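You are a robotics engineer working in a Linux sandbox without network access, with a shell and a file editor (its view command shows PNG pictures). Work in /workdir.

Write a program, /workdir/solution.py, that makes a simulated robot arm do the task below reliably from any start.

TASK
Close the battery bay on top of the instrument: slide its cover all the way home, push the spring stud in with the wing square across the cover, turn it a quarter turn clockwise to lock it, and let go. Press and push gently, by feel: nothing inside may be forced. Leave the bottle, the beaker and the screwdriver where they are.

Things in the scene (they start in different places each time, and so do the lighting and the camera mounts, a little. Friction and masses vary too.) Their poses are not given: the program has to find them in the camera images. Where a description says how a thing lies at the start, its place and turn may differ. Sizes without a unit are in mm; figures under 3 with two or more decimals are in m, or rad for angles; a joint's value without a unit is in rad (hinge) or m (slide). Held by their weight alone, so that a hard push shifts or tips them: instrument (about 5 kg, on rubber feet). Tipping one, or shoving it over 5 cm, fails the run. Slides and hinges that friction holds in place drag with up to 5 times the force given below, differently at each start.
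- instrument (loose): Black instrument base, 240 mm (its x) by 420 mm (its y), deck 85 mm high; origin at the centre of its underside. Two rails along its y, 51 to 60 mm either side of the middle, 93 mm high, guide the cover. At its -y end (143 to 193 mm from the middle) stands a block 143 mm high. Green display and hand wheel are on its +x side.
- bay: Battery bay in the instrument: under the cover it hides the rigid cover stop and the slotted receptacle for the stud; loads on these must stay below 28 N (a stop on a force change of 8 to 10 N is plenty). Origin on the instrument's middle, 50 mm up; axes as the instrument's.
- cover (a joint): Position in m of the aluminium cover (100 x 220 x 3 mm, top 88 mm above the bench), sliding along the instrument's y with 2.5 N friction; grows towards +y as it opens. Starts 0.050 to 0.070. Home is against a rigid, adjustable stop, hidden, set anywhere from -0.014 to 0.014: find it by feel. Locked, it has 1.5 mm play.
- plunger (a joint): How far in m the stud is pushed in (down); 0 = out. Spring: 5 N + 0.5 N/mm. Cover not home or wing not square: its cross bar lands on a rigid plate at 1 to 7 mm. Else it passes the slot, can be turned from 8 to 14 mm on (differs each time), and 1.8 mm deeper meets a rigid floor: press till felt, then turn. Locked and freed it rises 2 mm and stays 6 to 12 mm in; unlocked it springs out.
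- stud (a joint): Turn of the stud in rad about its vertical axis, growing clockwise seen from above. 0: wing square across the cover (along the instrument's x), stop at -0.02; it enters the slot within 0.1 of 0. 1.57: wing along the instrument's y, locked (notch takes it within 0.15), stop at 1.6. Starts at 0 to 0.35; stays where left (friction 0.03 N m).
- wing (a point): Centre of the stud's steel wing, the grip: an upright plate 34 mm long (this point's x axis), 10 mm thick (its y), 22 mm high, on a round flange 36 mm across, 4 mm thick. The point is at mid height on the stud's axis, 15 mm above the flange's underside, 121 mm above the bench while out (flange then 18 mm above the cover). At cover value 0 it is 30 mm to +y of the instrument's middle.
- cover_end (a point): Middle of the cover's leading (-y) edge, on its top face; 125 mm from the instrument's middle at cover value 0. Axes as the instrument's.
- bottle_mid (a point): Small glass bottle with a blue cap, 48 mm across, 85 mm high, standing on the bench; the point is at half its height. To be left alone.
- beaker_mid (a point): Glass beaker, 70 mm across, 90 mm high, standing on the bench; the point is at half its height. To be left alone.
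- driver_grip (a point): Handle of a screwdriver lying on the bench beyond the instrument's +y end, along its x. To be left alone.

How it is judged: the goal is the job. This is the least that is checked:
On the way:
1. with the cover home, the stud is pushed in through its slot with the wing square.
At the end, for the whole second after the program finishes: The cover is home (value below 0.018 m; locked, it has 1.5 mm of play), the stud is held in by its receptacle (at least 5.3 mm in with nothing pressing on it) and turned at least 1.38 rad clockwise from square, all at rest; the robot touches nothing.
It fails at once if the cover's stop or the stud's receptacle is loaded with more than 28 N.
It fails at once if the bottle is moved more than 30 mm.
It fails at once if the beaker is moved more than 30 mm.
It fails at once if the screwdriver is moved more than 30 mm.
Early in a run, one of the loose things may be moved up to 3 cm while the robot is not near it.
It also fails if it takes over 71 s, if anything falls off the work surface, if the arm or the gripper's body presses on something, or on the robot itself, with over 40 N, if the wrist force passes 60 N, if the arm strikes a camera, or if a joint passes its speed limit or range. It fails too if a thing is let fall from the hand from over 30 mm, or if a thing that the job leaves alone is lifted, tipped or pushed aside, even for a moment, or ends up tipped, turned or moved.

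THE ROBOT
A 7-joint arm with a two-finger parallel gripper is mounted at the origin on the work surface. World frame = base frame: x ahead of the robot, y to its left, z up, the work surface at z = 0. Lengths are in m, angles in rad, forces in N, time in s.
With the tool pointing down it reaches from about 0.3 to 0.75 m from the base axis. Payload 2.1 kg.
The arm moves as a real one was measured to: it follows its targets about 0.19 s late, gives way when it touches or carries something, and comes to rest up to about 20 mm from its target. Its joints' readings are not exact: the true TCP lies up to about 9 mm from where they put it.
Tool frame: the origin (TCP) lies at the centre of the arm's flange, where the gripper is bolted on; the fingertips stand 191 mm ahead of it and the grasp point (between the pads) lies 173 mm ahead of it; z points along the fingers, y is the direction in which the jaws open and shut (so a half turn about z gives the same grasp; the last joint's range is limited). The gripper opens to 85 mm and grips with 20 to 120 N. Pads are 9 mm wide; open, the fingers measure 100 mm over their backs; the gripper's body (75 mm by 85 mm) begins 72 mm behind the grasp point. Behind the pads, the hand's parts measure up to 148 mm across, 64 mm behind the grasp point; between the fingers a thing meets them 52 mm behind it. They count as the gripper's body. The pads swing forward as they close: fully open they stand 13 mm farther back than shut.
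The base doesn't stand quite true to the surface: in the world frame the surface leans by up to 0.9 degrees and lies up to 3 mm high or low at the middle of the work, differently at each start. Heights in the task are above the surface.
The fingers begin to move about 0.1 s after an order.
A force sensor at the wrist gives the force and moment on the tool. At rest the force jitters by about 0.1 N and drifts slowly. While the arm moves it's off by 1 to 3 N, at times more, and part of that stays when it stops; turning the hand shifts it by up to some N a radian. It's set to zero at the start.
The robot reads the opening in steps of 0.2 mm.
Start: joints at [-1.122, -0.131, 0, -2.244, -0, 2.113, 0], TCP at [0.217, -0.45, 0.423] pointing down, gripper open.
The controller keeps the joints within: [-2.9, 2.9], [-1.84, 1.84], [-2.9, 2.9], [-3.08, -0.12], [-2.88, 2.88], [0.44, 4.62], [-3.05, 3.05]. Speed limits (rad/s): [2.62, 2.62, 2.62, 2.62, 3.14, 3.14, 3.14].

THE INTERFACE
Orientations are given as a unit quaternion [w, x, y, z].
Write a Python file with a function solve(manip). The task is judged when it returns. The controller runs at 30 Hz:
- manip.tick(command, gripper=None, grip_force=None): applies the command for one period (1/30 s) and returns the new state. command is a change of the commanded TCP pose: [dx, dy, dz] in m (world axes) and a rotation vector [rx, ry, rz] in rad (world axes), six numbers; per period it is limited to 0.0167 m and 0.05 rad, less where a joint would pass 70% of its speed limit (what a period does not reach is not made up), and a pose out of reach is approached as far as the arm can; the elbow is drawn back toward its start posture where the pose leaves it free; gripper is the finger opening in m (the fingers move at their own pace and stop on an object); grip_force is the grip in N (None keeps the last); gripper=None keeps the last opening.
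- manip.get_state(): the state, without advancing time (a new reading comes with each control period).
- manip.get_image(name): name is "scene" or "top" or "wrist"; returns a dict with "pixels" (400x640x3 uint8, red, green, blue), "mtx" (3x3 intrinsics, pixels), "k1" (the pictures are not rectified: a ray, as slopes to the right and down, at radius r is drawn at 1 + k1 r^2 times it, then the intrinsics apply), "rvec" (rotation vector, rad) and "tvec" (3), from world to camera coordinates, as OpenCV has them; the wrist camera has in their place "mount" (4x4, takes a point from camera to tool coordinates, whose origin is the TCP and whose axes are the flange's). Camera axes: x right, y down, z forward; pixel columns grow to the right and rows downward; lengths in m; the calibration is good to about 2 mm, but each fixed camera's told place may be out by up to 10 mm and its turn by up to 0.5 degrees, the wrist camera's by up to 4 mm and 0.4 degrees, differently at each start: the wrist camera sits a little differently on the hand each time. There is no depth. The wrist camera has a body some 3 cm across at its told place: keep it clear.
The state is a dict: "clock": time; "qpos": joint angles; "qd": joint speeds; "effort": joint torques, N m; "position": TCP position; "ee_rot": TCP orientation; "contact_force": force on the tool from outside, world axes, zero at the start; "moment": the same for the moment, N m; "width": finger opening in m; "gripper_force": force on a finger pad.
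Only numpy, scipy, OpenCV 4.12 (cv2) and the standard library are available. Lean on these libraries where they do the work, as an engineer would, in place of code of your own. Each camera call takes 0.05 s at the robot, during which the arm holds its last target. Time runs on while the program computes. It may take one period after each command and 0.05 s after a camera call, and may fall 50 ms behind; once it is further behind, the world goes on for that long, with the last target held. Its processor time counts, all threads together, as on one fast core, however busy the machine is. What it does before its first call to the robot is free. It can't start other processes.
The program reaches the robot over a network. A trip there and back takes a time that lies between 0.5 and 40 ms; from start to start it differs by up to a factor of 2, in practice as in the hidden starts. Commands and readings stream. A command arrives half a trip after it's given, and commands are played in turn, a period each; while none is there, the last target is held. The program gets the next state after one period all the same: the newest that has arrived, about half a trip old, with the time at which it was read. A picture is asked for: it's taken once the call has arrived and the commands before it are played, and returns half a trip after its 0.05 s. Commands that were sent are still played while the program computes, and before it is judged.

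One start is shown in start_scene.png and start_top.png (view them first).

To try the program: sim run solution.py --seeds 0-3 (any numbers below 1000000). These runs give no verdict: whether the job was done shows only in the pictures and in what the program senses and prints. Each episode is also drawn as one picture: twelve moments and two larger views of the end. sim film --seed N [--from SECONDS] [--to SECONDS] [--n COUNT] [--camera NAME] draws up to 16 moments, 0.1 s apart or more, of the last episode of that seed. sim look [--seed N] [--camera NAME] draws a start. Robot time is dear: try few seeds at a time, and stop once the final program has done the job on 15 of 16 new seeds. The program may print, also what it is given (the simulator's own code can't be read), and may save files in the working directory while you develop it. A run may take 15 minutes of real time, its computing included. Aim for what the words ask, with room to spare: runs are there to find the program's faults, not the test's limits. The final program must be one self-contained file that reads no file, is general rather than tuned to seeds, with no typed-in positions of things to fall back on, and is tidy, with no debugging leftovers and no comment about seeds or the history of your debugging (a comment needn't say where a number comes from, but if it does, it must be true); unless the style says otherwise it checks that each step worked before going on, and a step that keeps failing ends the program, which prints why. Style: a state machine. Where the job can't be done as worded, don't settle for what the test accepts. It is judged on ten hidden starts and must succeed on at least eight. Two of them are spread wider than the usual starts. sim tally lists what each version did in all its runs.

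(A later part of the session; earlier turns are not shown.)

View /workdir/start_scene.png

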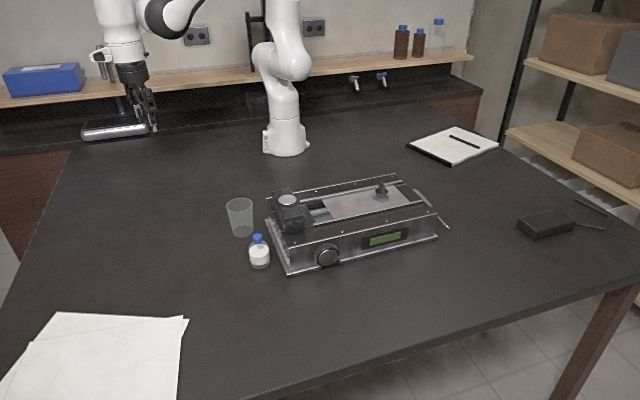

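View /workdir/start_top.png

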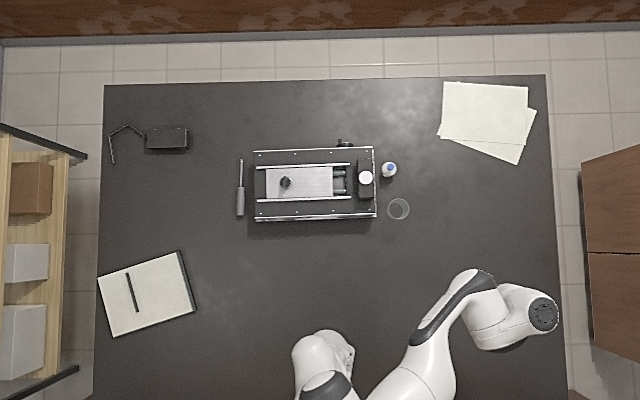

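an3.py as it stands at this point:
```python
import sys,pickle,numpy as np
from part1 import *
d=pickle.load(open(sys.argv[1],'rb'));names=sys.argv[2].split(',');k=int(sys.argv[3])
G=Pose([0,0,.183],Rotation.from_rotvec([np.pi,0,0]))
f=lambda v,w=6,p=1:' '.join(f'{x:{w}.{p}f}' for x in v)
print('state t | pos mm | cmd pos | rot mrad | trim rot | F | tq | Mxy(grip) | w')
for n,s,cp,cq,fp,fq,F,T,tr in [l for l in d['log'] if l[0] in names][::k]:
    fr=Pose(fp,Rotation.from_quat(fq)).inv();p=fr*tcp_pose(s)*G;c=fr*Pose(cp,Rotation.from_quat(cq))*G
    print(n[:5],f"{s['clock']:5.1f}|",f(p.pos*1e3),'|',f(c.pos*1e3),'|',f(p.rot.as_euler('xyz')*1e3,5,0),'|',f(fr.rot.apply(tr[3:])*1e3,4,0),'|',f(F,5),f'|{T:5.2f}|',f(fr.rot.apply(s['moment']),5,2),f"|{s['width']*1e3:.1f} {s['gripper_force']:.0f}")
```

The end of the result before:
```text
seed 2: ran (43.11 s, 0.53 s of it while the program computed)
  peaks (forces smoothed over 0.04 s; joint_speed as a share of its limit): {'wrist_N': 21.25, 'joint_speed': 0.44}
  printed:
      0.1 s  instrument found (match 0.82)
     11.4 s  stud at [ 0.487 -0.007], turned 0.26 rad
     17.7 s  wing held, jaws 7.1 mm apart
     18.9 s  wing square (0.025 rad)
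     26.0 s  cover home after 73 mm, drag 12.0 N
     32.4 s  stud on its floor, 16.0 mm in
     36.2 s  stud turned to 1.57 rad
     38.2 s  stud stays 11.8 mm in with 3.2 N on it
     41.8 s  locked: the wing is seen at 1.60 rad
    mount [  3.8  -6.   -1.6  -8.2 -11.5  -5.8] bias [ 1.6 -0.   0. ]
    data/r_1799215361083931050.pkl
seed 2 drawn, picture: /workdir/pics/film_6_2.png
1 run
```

```bash
cd /workdir; python3 an3.py $(ls data/r_*|tail -1) grasp,square,slide,press,lock,release 6
```

View /workdir/pics/film_6_2.png

```text
state t | pos mm | cmd pos | rot mrad | trim rot | F | tq | Mxy(grip) | w
grasp  11.6|   46.4  -41.3  188.5 |   44.2  -37.7  193.7 |    16    -2    13 |    9   -0  -20 |  -0.0   0.0   0.0 | 0.00|  0.00  0.03  0.00 |85.0 0
grasp  11.8|   46.3  -40.7  188.6 |   35.3  -30.0  187.8 |    16    -2     5 |    9    1  -21 |   0.1  -0.1   0.0 | 0.00| -0.02  0.01  0.01 |67.8 0
grasp  12.0|   39.6  -33.6  184.1 |   18.5  -15.6  176.4 |    13     8   -48 |    9    0  -22 |   0.6  -0.2   0.7 | 0.01| -0.03 -0.01 -0.00 |37.9 0
grasp  12.2|   24.4  -17.6  171.3 |    1.5   -1.4  165.0 |     8    17  -137 |    8   -5  -26 |   0.8  -0.1  -0.4 | 0.00|  0.01 -0.03 -0.01 |34.0 0
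grasp  12.4|    6.4   -0.6  158.8 |   -6.8    4.1  160.4 |     4    18  -222 |    6  -12  -31 |   0.1   0.5  -0.1 | 0.00|  0.06  0.01 -0.01 |34.0 0
grasp  12.6|   -3.8    5.8  154.3 |   -6.6    2.2  161.2 |     4    14  -265 |    3  -18  -33 |   0.0   0.2  -0.7 | 0.00|  0.06  0.03 -0.00 |34.0 0
grasp  12.8|   -5.0    5.1  156.2 |   -4.7    0.0  162.1 |     8     8  -275 |   -0  -21  -29 |   0.1   0.2   0.1 | 0.00|  0.02  0.01 -0.00 |34.0 0
grasp  13.0|   -4.0    3.9  157.8 |   -2.9   -1.9  162.1 |     7     3  -273 |   -4  -23  -23 |  -0.1   0.2  -0.1 | 0.01|  0.03  0.02 -0.01 |34.0 0
grasp  13.2|   -2.8    1.3  157.9 |   -1.5   -3.0  161.7 |     4    -0  -273 |   -6  -23  -18 |   0.1   0.2  -0.1 |-0.00|  0.02  0.01 -0.01 |34.0 0
grasp  13.4|   -2.0   -0.5  157.9 |   -0.5   -3.2  161.4 |     1    -2  -272 |   -7  -22  -13 |   0.0   0.3  -0.3 | 0.00|  0.03  0.02 -0.01 |34.0 0
grasp  13.6|   -1.7   -1.3  157.9 |    0.2   -2.8  161.0 |     0    -3  -272 |   -7  -21   -8 |  -0.2   0.1  -0.1 |-0.00|  0.04  0.01 -0.01 |34.0 0
grasp  13.8|   -1.6   -1.6  157.9 |    0.9   -2.2  160.6 |    -0    -3  -272 |   -7  -20   -3 |  -0.1   0.3  -0.1 |-0.00|  0.03  0.02 -0.01 |34.0 0
grasp  14.0|   -1.7   -1.2  157.9 |    1.1   -2.0  160.5 |    -0    -3  -271 |   -7  -20   -2 |  -0.1   0.3  -0.2 | 0.00|  0.03  0.01 -0.01 |34.0 0
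grasp  14.2|   -1.8   -1.0  157.9 |    1.2   -2.0  160.3 |    -0    -3  -270 |   -7  -19   -1 |   0.0   0.0   0.0 | 0.00|  0.04  0.01 -0.01 |34.0 0
grasp  14.4|   -1.7   -1.0  158.0 |    2.0   -1.5  154.9 |    -0    -4  -270 |   -6  -18    3 |   0.1  -0.0  -0.1 | 0.00|  0.03  0.02 -0.00 |34.0 0
grasp  14.6|   -0.8   -0.7  156.6 |    2.5   -1.2  144.0 |     1    -6  -269 |   -6  -16    7 |  -0.2  -0.1   0.2 | 0.00|  0.03  0.03 -0.01 |34.0 0
grasp  14.8|   -0.5   -0.4  147.0 |    2.8   -1.0  131.1 |     2    -6  -268 |   -6  -14   11 |  -0.2  -0.0   0.8 |-0.00|  0.04  0.02 -0.00 |34.0 0
grasp  15.0|   -0.5   -0.3  133.0 |    3.0   -0.8  122.1 |    -0    -2  -267 |   -6  -12   14 |  -0.6  -0.8   0.3 |-0.00|  0.04  0.01 -0.00 |34.0 0
grasp  15.2|   -0.2   -0.1  122.9 |    3.2   -0.8  120.8 |    -2     1  -266 |   -5  -12   16 |  -0.5   0.1  -0.0 | 0.00|  0.04  0.01  0.00 |34.0 0
grasp  15.4|    0.0    0.2  121.2 |    3.2   -0.8  121.8 |    -2     1  -266 |   -4  -12   19 |  -1.4  -0.6   3.2 | 0.02| -0.09  0.49  0.01 |34.0 2
grasp  15.6|    0.1    0.2  121.2 |    3.2   -0.9  122.9 |    -2     1  -265 |   -4  -13   21 |  -1.9  -0.8   3.7 | 0.03| -0.10  0.47  0.03 |34.0 2
grasp  15.8|    0.1    0.1  121.2 |    3.2   -0.9  124.1 |    -2     1  -263 |   -3  -14   22 |  -1.5  -0.6   3.5 | 0.03| -0.07  0.43  0.01 |34.0 2
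grasp  16.0|    0.1    0.1  121.2 |    3.2   -1.0  125.2 |    -2     1  -261 |   -2  -14   23 |  -1.6  -0.5   3.0 | 0.03| -0.06  0.42  0.02 |34.0 1
grasp  16.2|    0.1    0.1  121.3 |    3.1   -1.0  126.3 |    -2     1  -260 |   -1  -15   23 |  -1.6  -0.5   2.5 | 0.03| -0.06  0.42  0.02 |34.0 1
grasp  16.4|    0.2    0.1  121.3 |    3.1   -1.0  127.4 |    -2     1  -259 |   -1  -16   23 |  -1.5  -0.5   1.8 | 0.03| -0.04  0.37  0.02 |34.0 1
grasp  16.6|    0.2    0.0  121.4 |    3.0   -1.0  128.2 |    -2     1  -259 |   -0  -16   23 |  -0.7  -0.1   0.9 | 0.01|  0.06  0.05 -0.01 |34.0 0
grasp  16.8|    0.4   -0.3  121.5 |    3.0   -1.0  128.2 |    -2     0  -260 |   -0  -16   23 |  -0.7  -0.1   0.9 | 0.01|  0.04  0.01 -0.01 |34.0 0
grasp  17.0|    0.5   -0.4  121.6 |    3.0   -1.0  128.2 |    -2     0  -260 |    0  -16   23 |   0.0   0.1   0.0 | 0.00|  0.43 -0.02 -0.01 |31.6 1
grasp  17.2|    1.5    1.3  122.8 |    3.0   -1.0  128.2 |     1    -4  -258 |    1  -15   22 |  -0.6   0.7   0.7 | 0.01| -0.42  0.15 -0.00 |7.1 61
grasp  17.4|    1.5    1.2  122.8 |    3.0   -1.0  128.2 |     1    -4  -258 |    1  -13   21 |  -1.4   0.6  -0.9 | 0.00|  0.25  0.31 -0.01 |7.1 62
grasp  17.6|    1.5    1.1  122.8 |    3.0   -1.0  128.2 |     1    -4  -258 |    0  -12   21 |  -1.2   0.5  -1.0 | 0.00|  0.33  0.34 -0.01 |7.1 62
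squar  17.8|    1.5    1.1  122.8 |    2.7   -1.0  128.0 |     1    -4  -258 |    0  -10   20 |  -1.1   0.4  -1.0 | 0.00|  0.32  0.33 -0.00 |7.1 62
squar  18.0|    1.5    1.2  122.8 |    2.2   -0.8  127.6 |     1    -4  -239 |    0   -8   19 |  -1.3   0.1  -0.9 |-0.05|  0.33  0.28 -0.08 |7.1 62
squar  18.2|    1.5    1.2  122.9 |    1.8   -0.7  127.2 |     1    -4  -172 |    0   -6   23 |  -0.5   0.6  -1.2 |-0.08|  0.40  0.15 -0.08 |7.1 62
squar  18.4|    1.5    1.3  122.8 |    1.8   -0.3  126.7 |     1    -4  -105 |    0   -5   29 |  -0.0   0.9  -1.4 |-0.07|  0.43  0.01 -0.08 |7.1 61
squar  18.6|    1.4    1.3  122.8 |    1.8    0.1  126.0 |     0    -4   -57 |    0   -3   33 |  -0.0   1.0  -2.1 |-0.08|  0.42 -0.08 -0.09 |7.1 61
squar  18.8|    1.4    1.4  122.8 |    1.8    0.5  125.3 |     0    -4   -28 |   -0   -1   32 |   0.3   1.0  -1.7 |-0.08|  0.40 -0.13 -0.08 |7.1 61
slide  19.0|    1.5    1.4  122.9 |    2.0   -2.5  124.5 |     0    -5   -14 |   -0    1   30 |   0.3   1.0  -2.0 |-0.08|  0.62 -0.10 -0.08 |7.1 61
slide  19.2|    1.4    1.2  122.8 |    2.0   -6.1  123.7 |     0    -4   -11 |   -0    3   27 |  -0.2   2.4  -1.9 |-0.09|  1.11  0.05 -0.09 |7.1 62
slide  19.4|    1.5    1.1  122.8 |    1.8   -9.7  123.0 |     0    -4   -10 |   -0    4   23 |  -0.7   4.0  -1.7 |-0.09|  1.60  0.22 -0.09 |7.1 62
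slide  19.6|    1.5    0.9  122.8 |    1.4  -13.3  122.4 |     1    -4   -11 |   -0    6   20 |  -1.2   5.6  -1.3 |-0.08|  1.97  0.30 -0.08 |7.1 62
slide  19.8|    1.5    0.8  122.7 |    0.9  -16.9  122.1 |     3    -3   -13 |   -1    8   17 |  -1.4   6.7  -0.5 |-0.08|  2.33  0.38 -0.08 |7.1 62
slide  20.0|    1.5    0.6  122.7 |    0.3  -20.5  122.0 |     5    -2   -15 |   -3    9   14 |  -1.6   8.0  -0.1 |-0.07|  2.70  0.43 -0.07 |7.1 62
slide  20.2|    1.6    0.5  122.7 |   -0.4  -24.1  122.0 |     6    -2   -16 |   -5    9   12 |  -1.8   9.3   0.4 |-0.07|  3.06  0.50 -0.07 |7.1 62
slide  20.4|    1.6    0.3  122.6 |   -1.1  -27.7  122.3 |     7    -1   -17 |   -8   10   11 |  -1.9  10.4   0.8 |-0.07|  3.43  0.55 -0.06 |7.1 62
slide  20.6|    1.6    0.2  122.6 |   -2.0  -31.3  122.7 |     7    -1   -17 |  -11   11    9 |  -2.2  11.7   1.2 |-0.07|  3.73  0.63 -0.06 |7.1 62
slide  20.8|    1.5   -1.0  122.6 |   -2.9  -34.9  123.4 |     7    -1   -18 |  -13   11    8 |  -2.6  12.2   1.9 |-0.06|  3.73  0.56 -0.06 |7.1 62
slide  21.0|    1.5   -3.6  122.6 |   -3.8  -38.5  124.0 |     7    -1   -19 |  -16   11    8 |  -1.6  12.1   1.3 |-0.05|  3.73  0.34 -0.06 |7.1 62
slide  21.2|    1.3   -6.3  122.5 |   -4.3  -42.1  124.3 |     6     0   -20 |  -19   12    8 |  -1.2  12.2   0.5 |-0.05|  3.73  0.15 -0.05 |7.1 62
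slide  21.4|    1.2   -8.8  122.4 |   -4.6  -45.7  124.4 |     6     1   -21 |  -21   12    8 |  -0.4  12.3  -0.2 |-0.04|  3.74 -0.00 -0.05 |7.1 62
slide  21.6|    1.1  -11.5  122.3 |   -4.7  -49.3  124.2 |     6     1   -21 |  -24   11    8 |  -0.1  12.1  -0.4 |-0.04|  3.74 -0.06 -0.05 |7.1 62
slide  21.8|    1.1  -14.6  122.3 |   -4.7  -52.9  124.1 |     6     2   -22 |  -26   11    9 |  -0.0  12.0  -0.2 |-0.04|  3.76 -0.10 -0.05 |7.1 62
slide  22.0|    1.0  -17.9  122.1 |   -4.5  -56.5  124.0 |     6     2   -22 |  -28   10   10 |   0.5  11.8  -0.2 |-0.04|  3.75 -0.11 -0.05 |7.1 62
slide  22.2|    0.9  -21.0  122.0 |   -4.4  -60.1  124.0 |     6     3   -22 |  -31    9   11 |   0.2  12.1  -0.1 |-0.04|  3.75 -0.13 -0.06 |7.1 62
slide  22.4|    0.9  -24.2  122.0 |   -4.3  -63.7  123.9 |     5     4   -23 |  -33    8   12 |   0.5  12.0  -0.2 |-0.03|  3.76 -0.14 -0.06 |7.1 62
slide  22.6|    0.8  -27.8  121.9 |   -4.2  -67.3  123.7 |     3     4   -22 |  -35    6   13 |   0.3  11.8  -0.5 |-0.04|  3.78 -0.15 -0.07 |7.1 62
slide  22.8|    0.7  -31.5  121.8 |   -4.1  -70.9  123.6 |     1     4   -22 |  -36    5   14 |   0.2  12.0  -0.3 |-0.05|  3.82 -0.16 -0.08 |7.1 62
slide  23.0|    0.7  -35.3  121.7 |   -4.0  -74.5  123.4 |    -0     4   -21 |  -36    3   14 |   0.2  12.0  -0.6 |-0.06|  3.82 -0.21 -0.08 |7.1 62
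slide  23.2|    0.6  -39.1  121.6 |   -3.9  -78.1  123.1 |    -1     4   -21 |  -36    2   15 |   0.4  12.0  -0.4 |-0.06|  3.84 -0.18 -0.08 |7.1 62
slide  23.4|    0.5  -42.8  121.4 |   -3.8  -81.7  123.0 |    -1     3   -21 |  -36    0   15 |   0.3  12.3  -0.2 |-0.07|  3.83 -0.15 -0.08 |7.1 62
slide  23.6|    0.4  -46.5  121.4 |   -3.7  -85.3  123.0 |    -1     2   -20 |  -35   -1   16 |   0.3  12.2  -0.0 |-0.07|  3.82 -0.12 -0.08 |7.1 62
slide  23.8|    0.4  -50.2  121.3 |   -3.6  -88.9  122.9 |    -1     2   -20 |  -35   -2   16 |   0.2  12.2  -0.0 |-0.07|  3.81 -0.10 -0.08 |7.1 62
slide  24.0|    0.3  -53.8  121.1 |   -3.5  -92.5  122.9 |    -1     2   -20 |  -35   -3   16 |   0.0  11.9  -0.2 |-0.06|  3.81 -0.08 -0.08 |7.1 62
slide  24.2|    0.2  -57.5  121.1 |   -3.5  -96.1  122.8 |    -0     1   -20 |  -35   -3   16 |   0.3  12.4   0.0 |-0.06|  3.81 -0.06 -0.08 |7.1 62
slide  24.4|    0.1  -61.2  121.0 |   -3.4  -99.7  122.8 |    -0     1   -20 |  -35   -4   16 |  -0.1  11.9  -0.2 |-0.07|  3.81 -0.05 -0.08 |7.1 62
slide  24.6|    0.0  -64.8  120.8 |   -3.4 -103.3  122.7 |    -0     1   -20 |  -34   -4   16 |   0.1  12.0  -0.0 |-0.07|  3.80 -0.03 -0.08 |7.1 62
slide  24.8|   -0.0  -68.5  120.7 |   -3.4 -106.9  122.7 |    -0     1   -20 |  -34   -5   16 |  -0.2  12.1  -0.3 |-0.06|  3.80 -0.01 -0.08 |7.1 62
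slide  25.0|   -0.0  -71.3  120.7 |   -3.5 -110.5  122.6 |    -0     0   -19 |  -34   -5   16 |  -0.4  13.4  -0.2 |-0.06|  4.70  0.09 -0.08 |7.1 62
slide  25.2|   -0.0  -71.2  120.7 |   -3.7 -113.0  122.5 |     0    -1   -17 |  -34   -5   15 |  -0.3  15.6  -0.5 |-0.09|  4.83  0.05 -0.10 |7.1 62
slide  25.4|   -0.1  -71.4  120.7 |   -3.8 -115.0  122.3 |     1    -2   -16 |  -34   -4   13 |  -0.3  16.4  -0.6 |-0.10|  5.25  0.09 -0.10 |7.1 62
slide  25.6|   -0.1  -71.5  120.7 |   -4.0 -117.0  122.1 |     1    -3   -16 |  -35   -3   12 |  -0.6  17.6  -0.3 |-0.10|  5.62  0.14 -0.11 |7.1 62
slide  25.8|   -0.0  -71.6  120.7 |   -4.2 -119.0  122.0 |     1    -3   -16 |  -35   -2   10 |  -0.6  18.8  -0.3 |-0.11|  6.00  0.16 -0.10 |7.1 62
slide  26.0|   -0.0  -71.7  120.7 |   -4.5 -120.3  121.8 |     1    -3   -16 |  -35   -1    8 |  -0.6  20.0  -0.4 |-0.11|  6.36  0.18 -0.09 |7.1 62
slide  26.2|   -0.1  -71.7  120.7 |   -4.7 -117.9  121.7 |     1    -3   -16 |  -36   -0    7 |  -0.6  20.6  -0.4 |-0.11|  6.24  0.14 -0.10 |7.1 62
slide  26.4|   -0.1  -71.6  120.7 |   -4.9 -115.5  121.5 |     1    -3   -15 |  -36    1    5 |  -0.4  19.4  -0.4 |-0.11|  5.88  0.09 -0.10 |7.1 62
slide  26.6|   -0.1  -71.5  120.7 |   -5.0 -113.1  121.3 |     1    -3   -15 |  -36    2    3 |  -0.2  18.4  -0.5 |-0.12|  5.53  0.03 -0.10 |7.1 62
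slide  26.8|   -0.1  -71.4  120.7 |   -5.0 -110.7  121.1 |     0    -3   -15 |  -36    3    1 |   0.0  17.1  -0.5 |-0.10|  5.21 -0.04 -0.09 |7.1 62
slide  27.0|   -0.1  -71.3  120.7 |   -5.0 -108.3  120.9 |     0    -3   -15 |  -37    5   -1 |   0.1  16.0  -0.6 |-0.10|  4.89 -0.11 -0.10 |7.1 62
slide  27.2|   -0.1  -71.2  120.7 |   -4.9 -105.9  120.7 |     0    -3   -14 |  -37    6   -4 |   0.4  14.9  -0.6 |-0.10|  4.58 -0.18 -0.10 |7.1 62
press  27.4|   -0.2  -71.1  120.7 |   -4.7 -103.5  119.4 |     0    -3   -14 |  -37    7   -6 |   0.6  13.8  -0.6 |-0.10|  4.26 -0.23 -0.10 |7.1 62
press  27.6|   -0.1  -71.0  120.7 |   -4.4 -101.1  117.6 |     0    -3   -14 |  -37    8   -8 |   0.8  12.8  -0.6 |-0.10|  3.97 -0.30 -0.10 |7.1 62
press  27.8|   -0.2  -70.9  120.7 |   -4.0  -98.7  115.8 |     0    -3   -14 |  -37   10  -11 |   1.1  11.9  -0.6 |-0.10|  3.67 -0.37 -0.10 |7.1 62
press  28.0|   -0.2  -70.9  120.6 |   -3.5  -96.3  114.0 |     0    -3   -13 |  -37   11  -13 |   1.3  11.0   0.2 |-0.09|  3.37 -0.41 -0.09 |7.1 62
press  28.2|   -0.3  -70.7  120.6 |   -3.0  -93.9  112.2 |     0    -3   -14 |  -37   12  -16 |   1.4   9.9   1.4 |-0.09|  3.06 -0.45 -0.06 |7.1 62
press  28.4|   -0.3  -70.7  120.6 |   -2.4  -91.5  110.4 |    -0    -3   -17 |  -37   13  -18 |   1.6   8.8   2.6 |-0.06|  2.72 -0.48 -0.05 |7.1 62
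press  28.6|   -0.3  -70.6  120.5 |   -1.7  -89.1  108.6 |    -0    -3   -20 |  -37   14  -18 |   1.6   7.7   3.9 |-0.03|  2.41 -0.40 -0.02 |7.1 62
press  28.8|   -0.3  -70.4  119.7 |   -1.0  -87.1  106.8 |    -1    -3   -21 |  -37   15  -18 |   1.6   6.8   4.7 |-0.02|  2.18 -0.39 -0.01 |7.1 62
press  29.0|   -0.3  -70.3  118.3 |   -0.5  -85.2  105.0 |    -2    -2   -21 |  -36   16  -18 |   1.3   6.3   5.2 |-0.01|  1.98 -0.35 -0.02 |7.1 62
press  29.2|   -0.3  -70.2  117.1 |    0.0  -83.8  103.2 |    -3    -1   -21 |  -35   17  -17 |   1.0   5.2   5.9 |-0.01|  1.80 -0.25 -0.02 |7.1 62
press  29.4|   -0.2  -70.2  115.9 |    0.3  -82.6  101.4 |    -3     0   -21 |  -33   17  -17 |   0.6   5.0   6.5 |-0.01|  1.67 -0.15 -0.03 |7.1 63
press  29.6|   -0.2  -70.1  114.8 |    0.5  -81.5   99.6 |    -4     1   -21 |  -32   17  -16 |   0.2   4.6   7.1 |-0.01|  1.57 -0.05 -0.02 |7.1 63
press  29.8|   -0.1  -70.0  113.7 |    0.4  -80.6   97.8 |    -4     2   -21 |  -31   16  -16 |  -0.4   4.2   7.6 |-0.01|  1.47  0.07 -0.02 |7.1 63
press  30.0|   -0.1  -70.0  112.6 |    0.2  -79.9   96.0 |    -4     2   -21 |  -29   16  -15 |  -0.7   3.6   8.0 |-0.01|  1.39  0.17 -0.03 |7.1 63
press  30.2|   -0.1  -69.9  111.6 |   -0.1  -79.2   94.2 |    -4     2   -21 |  -28   15  -15 |  -1.1   3.8   8.6 |-0.01|  1.33  0.30 -0.03 |7.1 63
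press  30.4|   -0.1  -69.8  110.5 |   -0.6  -78.6   92.4 |    -4     3   -21 |  -26   14  -14 |  -1.4   3.4   9.1 |-0.01|  1.26  0.43 -0.02 |7.1 63
press  30.6|    0.0  -69.8  109.5 |   -1.3  -78.1   90.6 |    -4     3   -21 |  -25   12  -14 |  -1.8   3.3   9.4 |-0.01|  1.21  0.55 -0.03 |7.1 63
press  30.8|    0.1  -69.8  108.5 |   -2.1  -77.6   88.8 |    -4     4   -21 |  -23   11  -14 |  -2.3   3.0  10.0 |-0.01|  1.15  0.69 -0.02 |7.1 63
press  31.0|    0.0  -69.7  107.4 |   -3.1  -77.3   87.0 |    -4     2   -21 |  -22   10  -13 |  -2.3   2.8  10.7 |-0.01|  1.12  0.67 -0.02 |7.1 63
press  31.2|    0.0  -69.7  106.5 |   -4.0  -77.0   85.2 |    -3    -1   -21 |  -20    9  -13 |  -2.1   2.6  11.1 |-0.00|  1.04  0.63 -0.00 |7.1 63
press  31.4|   -0.1  -69.6  105.6 |   -4.7  -76.8   83.4 |    -2    -3   -21 |  -19   10  -13 |  -1.8   2.5  11.7 |-0.00|  0.98  0.57 -0.00 |7.1 63
press  31.6|   -0.1  -69.5  104.9 |   -5.4  -76.5   81.6 |    -2    -5   -20 |  -19   12  -12 |  -1.9   2.3  12.4 | 0.00|  0.88  0.79  0.00 |7.1 63
press  31.8|   -0.1  -69.6  104.9 |   -6.4  -76.4   79.8 |    -1    -5   -21 |  -18   13  -12 |  -2.4   2.3  14.2 | 0.00|  0.89  0.76  0.00 |7.1 63
press  32.0|   -0.1  -69.6  104.8 |   -7.4  -76.3   78.0 |    -1    -5   -21 |  -17   15  -12 |  -2.6   2.3  15.5 | 0.00|  0.86  0.85 -0.00 |7.1 64
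press  32.2|   -0.1  -69.5  104.7 |   -8.5  -76.2   76.2 |    -1    -5   -21 |  -17   17  -12 |  -2.9   2.1  17.1 | 0.00|  0.81  0.95  0.00 |7.1 64
press  32.4|   -0.1  -69.5  104.7 |   -9.7  -76.2   74.4 |    -1    -5   -21 |  -16   19  -12 |  -3.2   2.0  18.8 | 0.01|  0.79  1.05  0.01 |7.1 64
lock  32.6|   -0.1  -69.5  104.7 |  -11.1  -75.4   75.5 |    -1    -5   -21 |  -15   21  -11 |  -3.6   1.9  20.2 | 0.01|  0.80  1.09  0.01 |7.1 64
lock  32.8|   -0.2  -69.6  104.6 |  -12.5  -74.6   76.9 |    -1    -5   -55 |  -15   23  -13 |  -3.6   1.9  20.5 | 0.08|  0.68  1.12  0.07 |7.1 64
lock  33.0|   -0.2  -69.5  104.6 |  -14.1  -74.1   78.3 |    -1    -5  -140 |  -14   25  -20 |  -3.8   0.6  20.6 | 0.09|  0.30  0.99  0.09 |7.1 64
lock  33.2|   -0.3  -69.6  104.7 |  -15.3  -74.2   79.5 |    -0    -5  -244 |  -14   27  -28 |  -2.2  -0.6  19.3 | 0.09| -0.06  0.63  0.08 |7.1 64
lock  33.4|   -0.4  -69.8  104.7 |  -16.0  -74.5   80.2 |     0    -5  -350 |  -13   29  -34 |  -1.7  -0.7  18.5 | 0.09| -0.00  0.53  0.08 |7.1 64
lock  33.6|   -0.5  -69.9  104.7 |  -16.6  -74.8   80.8 |     1    -5  -455 |  -13   31  -38 |  -1.6  -0.7  18.5 | 0.09|  0.09  0.46  0.07 |7.1 64
lock  33.8|   -0.6  -70.0  104.7 |  -17.2  -75.1   81.3 |     1    -5  -558 |  -12   33  -40 |  -1.4  -0.7  17.9 | 0.09|  0.16  0.41  0.08 |7.1 64
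lock  34.0|   -0.7  -70.1  104.7 |  -17.8  -75.3   81.5 |     2    -5  -660 |  -11   35  -41 |  -0.8  -0.6  17.4 | 0.09|  0.23  0.37  0.08 |7.1 64
lock  34.2|   -0.8  -70.3  104.7 |  -18.1  -75.3   81.9 |     2    -5  -760 |  -11   37  -41 |  -1.0   0.4  18.1 | 0.09|  0.28  0.40  0.09 |7.1 64
lock  34.4|   -0.9  -70.3  104.7 |  -18.4  -75.2   82.2 |     3    -4  -860 |  -10   39  -42 |  -1.3   0.2  17.9 | 0.09|  0.29  0.43  0.08 |7.1 64
lock  34.6|   -1.0  -70.4  104.7 |  -19.0  -75.1   82.4 |     3    -4  -960 |  -10   41  -43 |  -1.6   0.5  17.5 | 0.09|  0.31  0.42  0.08 |7.1 64
lock  34.8|   -1.1  -70.5  104.7 |  -19.5  -75.0   82.6 |     3    -4 -1060 |   -9   43  -43 |  -1.1  -0.1  17.3 | 0.09|  0.31  0.40  0.08 |7.1 64
lock  35.0|   -1.2  -70.5  104.7 |  -20.0  -75.0   82.8 |     4    -3 -1160 |   -8   45  -44 |  -1.5   0.2  17.3 | 0.10|  0.36  0.41  0.09 |7.1 64
lock  35.2|   -1.4  -70.6  104.7 |  -20.5  -75.0   82.8 |     4    -3 -1260 |   -8   46  -44 |  -1.1   0.3  17.0 | 0.10|  0.39  0.35  0.10 |7.1 64
lock  35.4|   -1.5  -70.6  104.7 |  -20.9  -74.8   82.9 |     3    -2 -1360 |   -7   48  -45 |  -1.1   0.6  17.6 | 0.10|  0.48  0.28  0.10 |7.1 64
lock  35.6|   -1.7  -70.6  104.7 |  -21.3  -74.5   83.1 |     3    -2 -1451 |   -6   50  -45 |  -0.9   0.8  17.2 | 0.09|  0.58  0.20  0.08 |7.1 63
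lock  35.8|   -1.8  -70.6  104.7 |  -21.5  -74.0   83.1 |     3    -2 -1513 |   -6   51  -45 |  -0.2   1.1  17.0 | 0.10|  0.53  0.12  0.09 |7.1 63
lock  36.0|   -1.9  -70.6  104.7 |  -21.6  -73.7   83.1 |     3    -1 -1550 |   -5   52  -42 |  -0.1   0.6  16.9 | 0.10|  0.40  0.04  0.08 |7.1 63
relea  36.2|   -1.9  -70.6  104.7 |  -21.6  -73.5   83.5 |     3    -1 -1570 |   -4   53  -39 |  -0.2   0.4  16.9 | 0.10|  0.33 -0.01  0.10 |7.1 63
relea  36.4|   -2.0  -70.5  104.7 |  -21.6  -73.4   85.9 |     2    -1 -1578 |   -4   54  -35 |   0.3   0.1  16.4 | 0.10|  0.33 -0.23  0.09 |7.1 63
relea  36.6|   -2.0  -70.6  104.8 |  -21.3  -73.4   88.3 |     2    -1 -1578 |   -4   55  -32 |   1.1   0.2  14.8 | 0.10|  0.38 -0.47  0.08 |7.1 63
relea  36.8|   -2.0  -70.6  104.8 |  -20.7  -73.3   90.7 |     2    -1 -1578 |   -4   56  -29 |   1.8   0.4  13.3 | 0.09|  0.45 -0.72  0.08 |7.1 63
relea  37.0|   -2.0  -70.6  105.1 |  -19.8  -73.1   93.1 |     2    -1 -1578 |   -3   57  -25 |   2.5   0.7  11.9 | 0.08|  0.50 -0.83  0.07 |7.1 63
relea  37.2|   -2.0  -70.7  106.4 |  -18.8  -72.8   95.5 |     0    -1 -1578 |   -3   57  -22 |   2.6   0.7  11.1 | 0.09|  0.48 -0.79  0.08 |7.1 63
relea  37.4|   -1.9  -70.8  107.8 |  -17.8  -72.4   97.9 |    -2    -2 -1578 |   -3   57  -18 |   2.2   1.0  10.6 | 0.09|  0.47 -0.76  0.08 |7.1 63
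relea  37.6|   -1.9  -70.8  108.7 |  -17.0  -72.1  100.3 |    -4    -2 -1578 |   -2   56  -15 |   2.3   0.6   9.6 | 0.08|  0.47 -1.05  0.07 |7.1 62
relea  37.8|   -1.9  -70.8  108.7 |  -15.8  -71.9  102.7 |    -4    -2 -1578 |   -1   54  -12 |   3.0   0.5   7.2 | 0.08|  0.43 -1.05  0.07 |7.1 62
relea  38.0|   -1.8  -70.8  108.8 |  -14.6  -71.7  105.0 |    -5    -2 -1578 |    0   52   -8 |   3.3   0.5   5.5 | 0.08|  0.44 -1.20  0.07 |7.1 62
relea  38.2|   -1.8   -0.0  108.9 |  -13.1   -0.7  106.7 |    -5    -3 -1578 |    1   50   -5 |   3.8   0.5   3.2 | 0.08|  0.45 -1.31  0.07 |7.1 62
relea  38.4|   -7.3   -0.2  108.2 |  -11.9   -0.5  107.6 |   -23    -5 -1579 |    2   47   -1 |   0.9   1.2   3.5 | 0.07|  0.60  1.47  0.03 |24.2 5
relea  38.6|  -11.3   -0.4  108.1 |  -12.9    0.2  109.5 |   -36    -8 -1577 |    5   35    2 |  -2.1   1.5   3.0 | 0.05|  0.49  0.50  0.03 |34.0 2
relea  38.8|  -11.2   -0.4  108.2 |  -13.2    0.4  117.9 |   -35    -8 -1577 |    9   20    5 |  -2.0   1.6   3.4 | 0.05|  0.34  0.46  0.03 |34.0 1
relea  39.0|   -9.8   -0.1  111.1 |  -13.3    0.4  130.9 |   -29    -7 -1578 |   12    7    8 |   0.2  -0.0  -0.5 | 0.02|  0.01 -0.09  0.02 |34.0 0
relea  39.2|   -5.8    0.6  122.6 |  -14.6    0.1  146.0 |    -8    -2 -1577 |   13   -1   11 |   0.1  -0.0  -0.7 | 0.02|  0.01 -0.09  0.02 |34.0 0
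relea  39.4|   -6.3    0.2  138.4 |  -16.9   -0.3  160.4 |     3     1 -1575 |   14   -2   14 |   0.2  -0.1  -0.2 | 0.02|  0.01 -0.07  0.02 |34.0 0
relea  39.6|   -9.5   -1.0  153.6 |  -18.4   -0.3  173.3 |     6     1 -1573 |   13   -0   15 |  -0.2  -0.1  -0.3 | 0.02|  0.02 -0.05  0.02 |34.0 0
```

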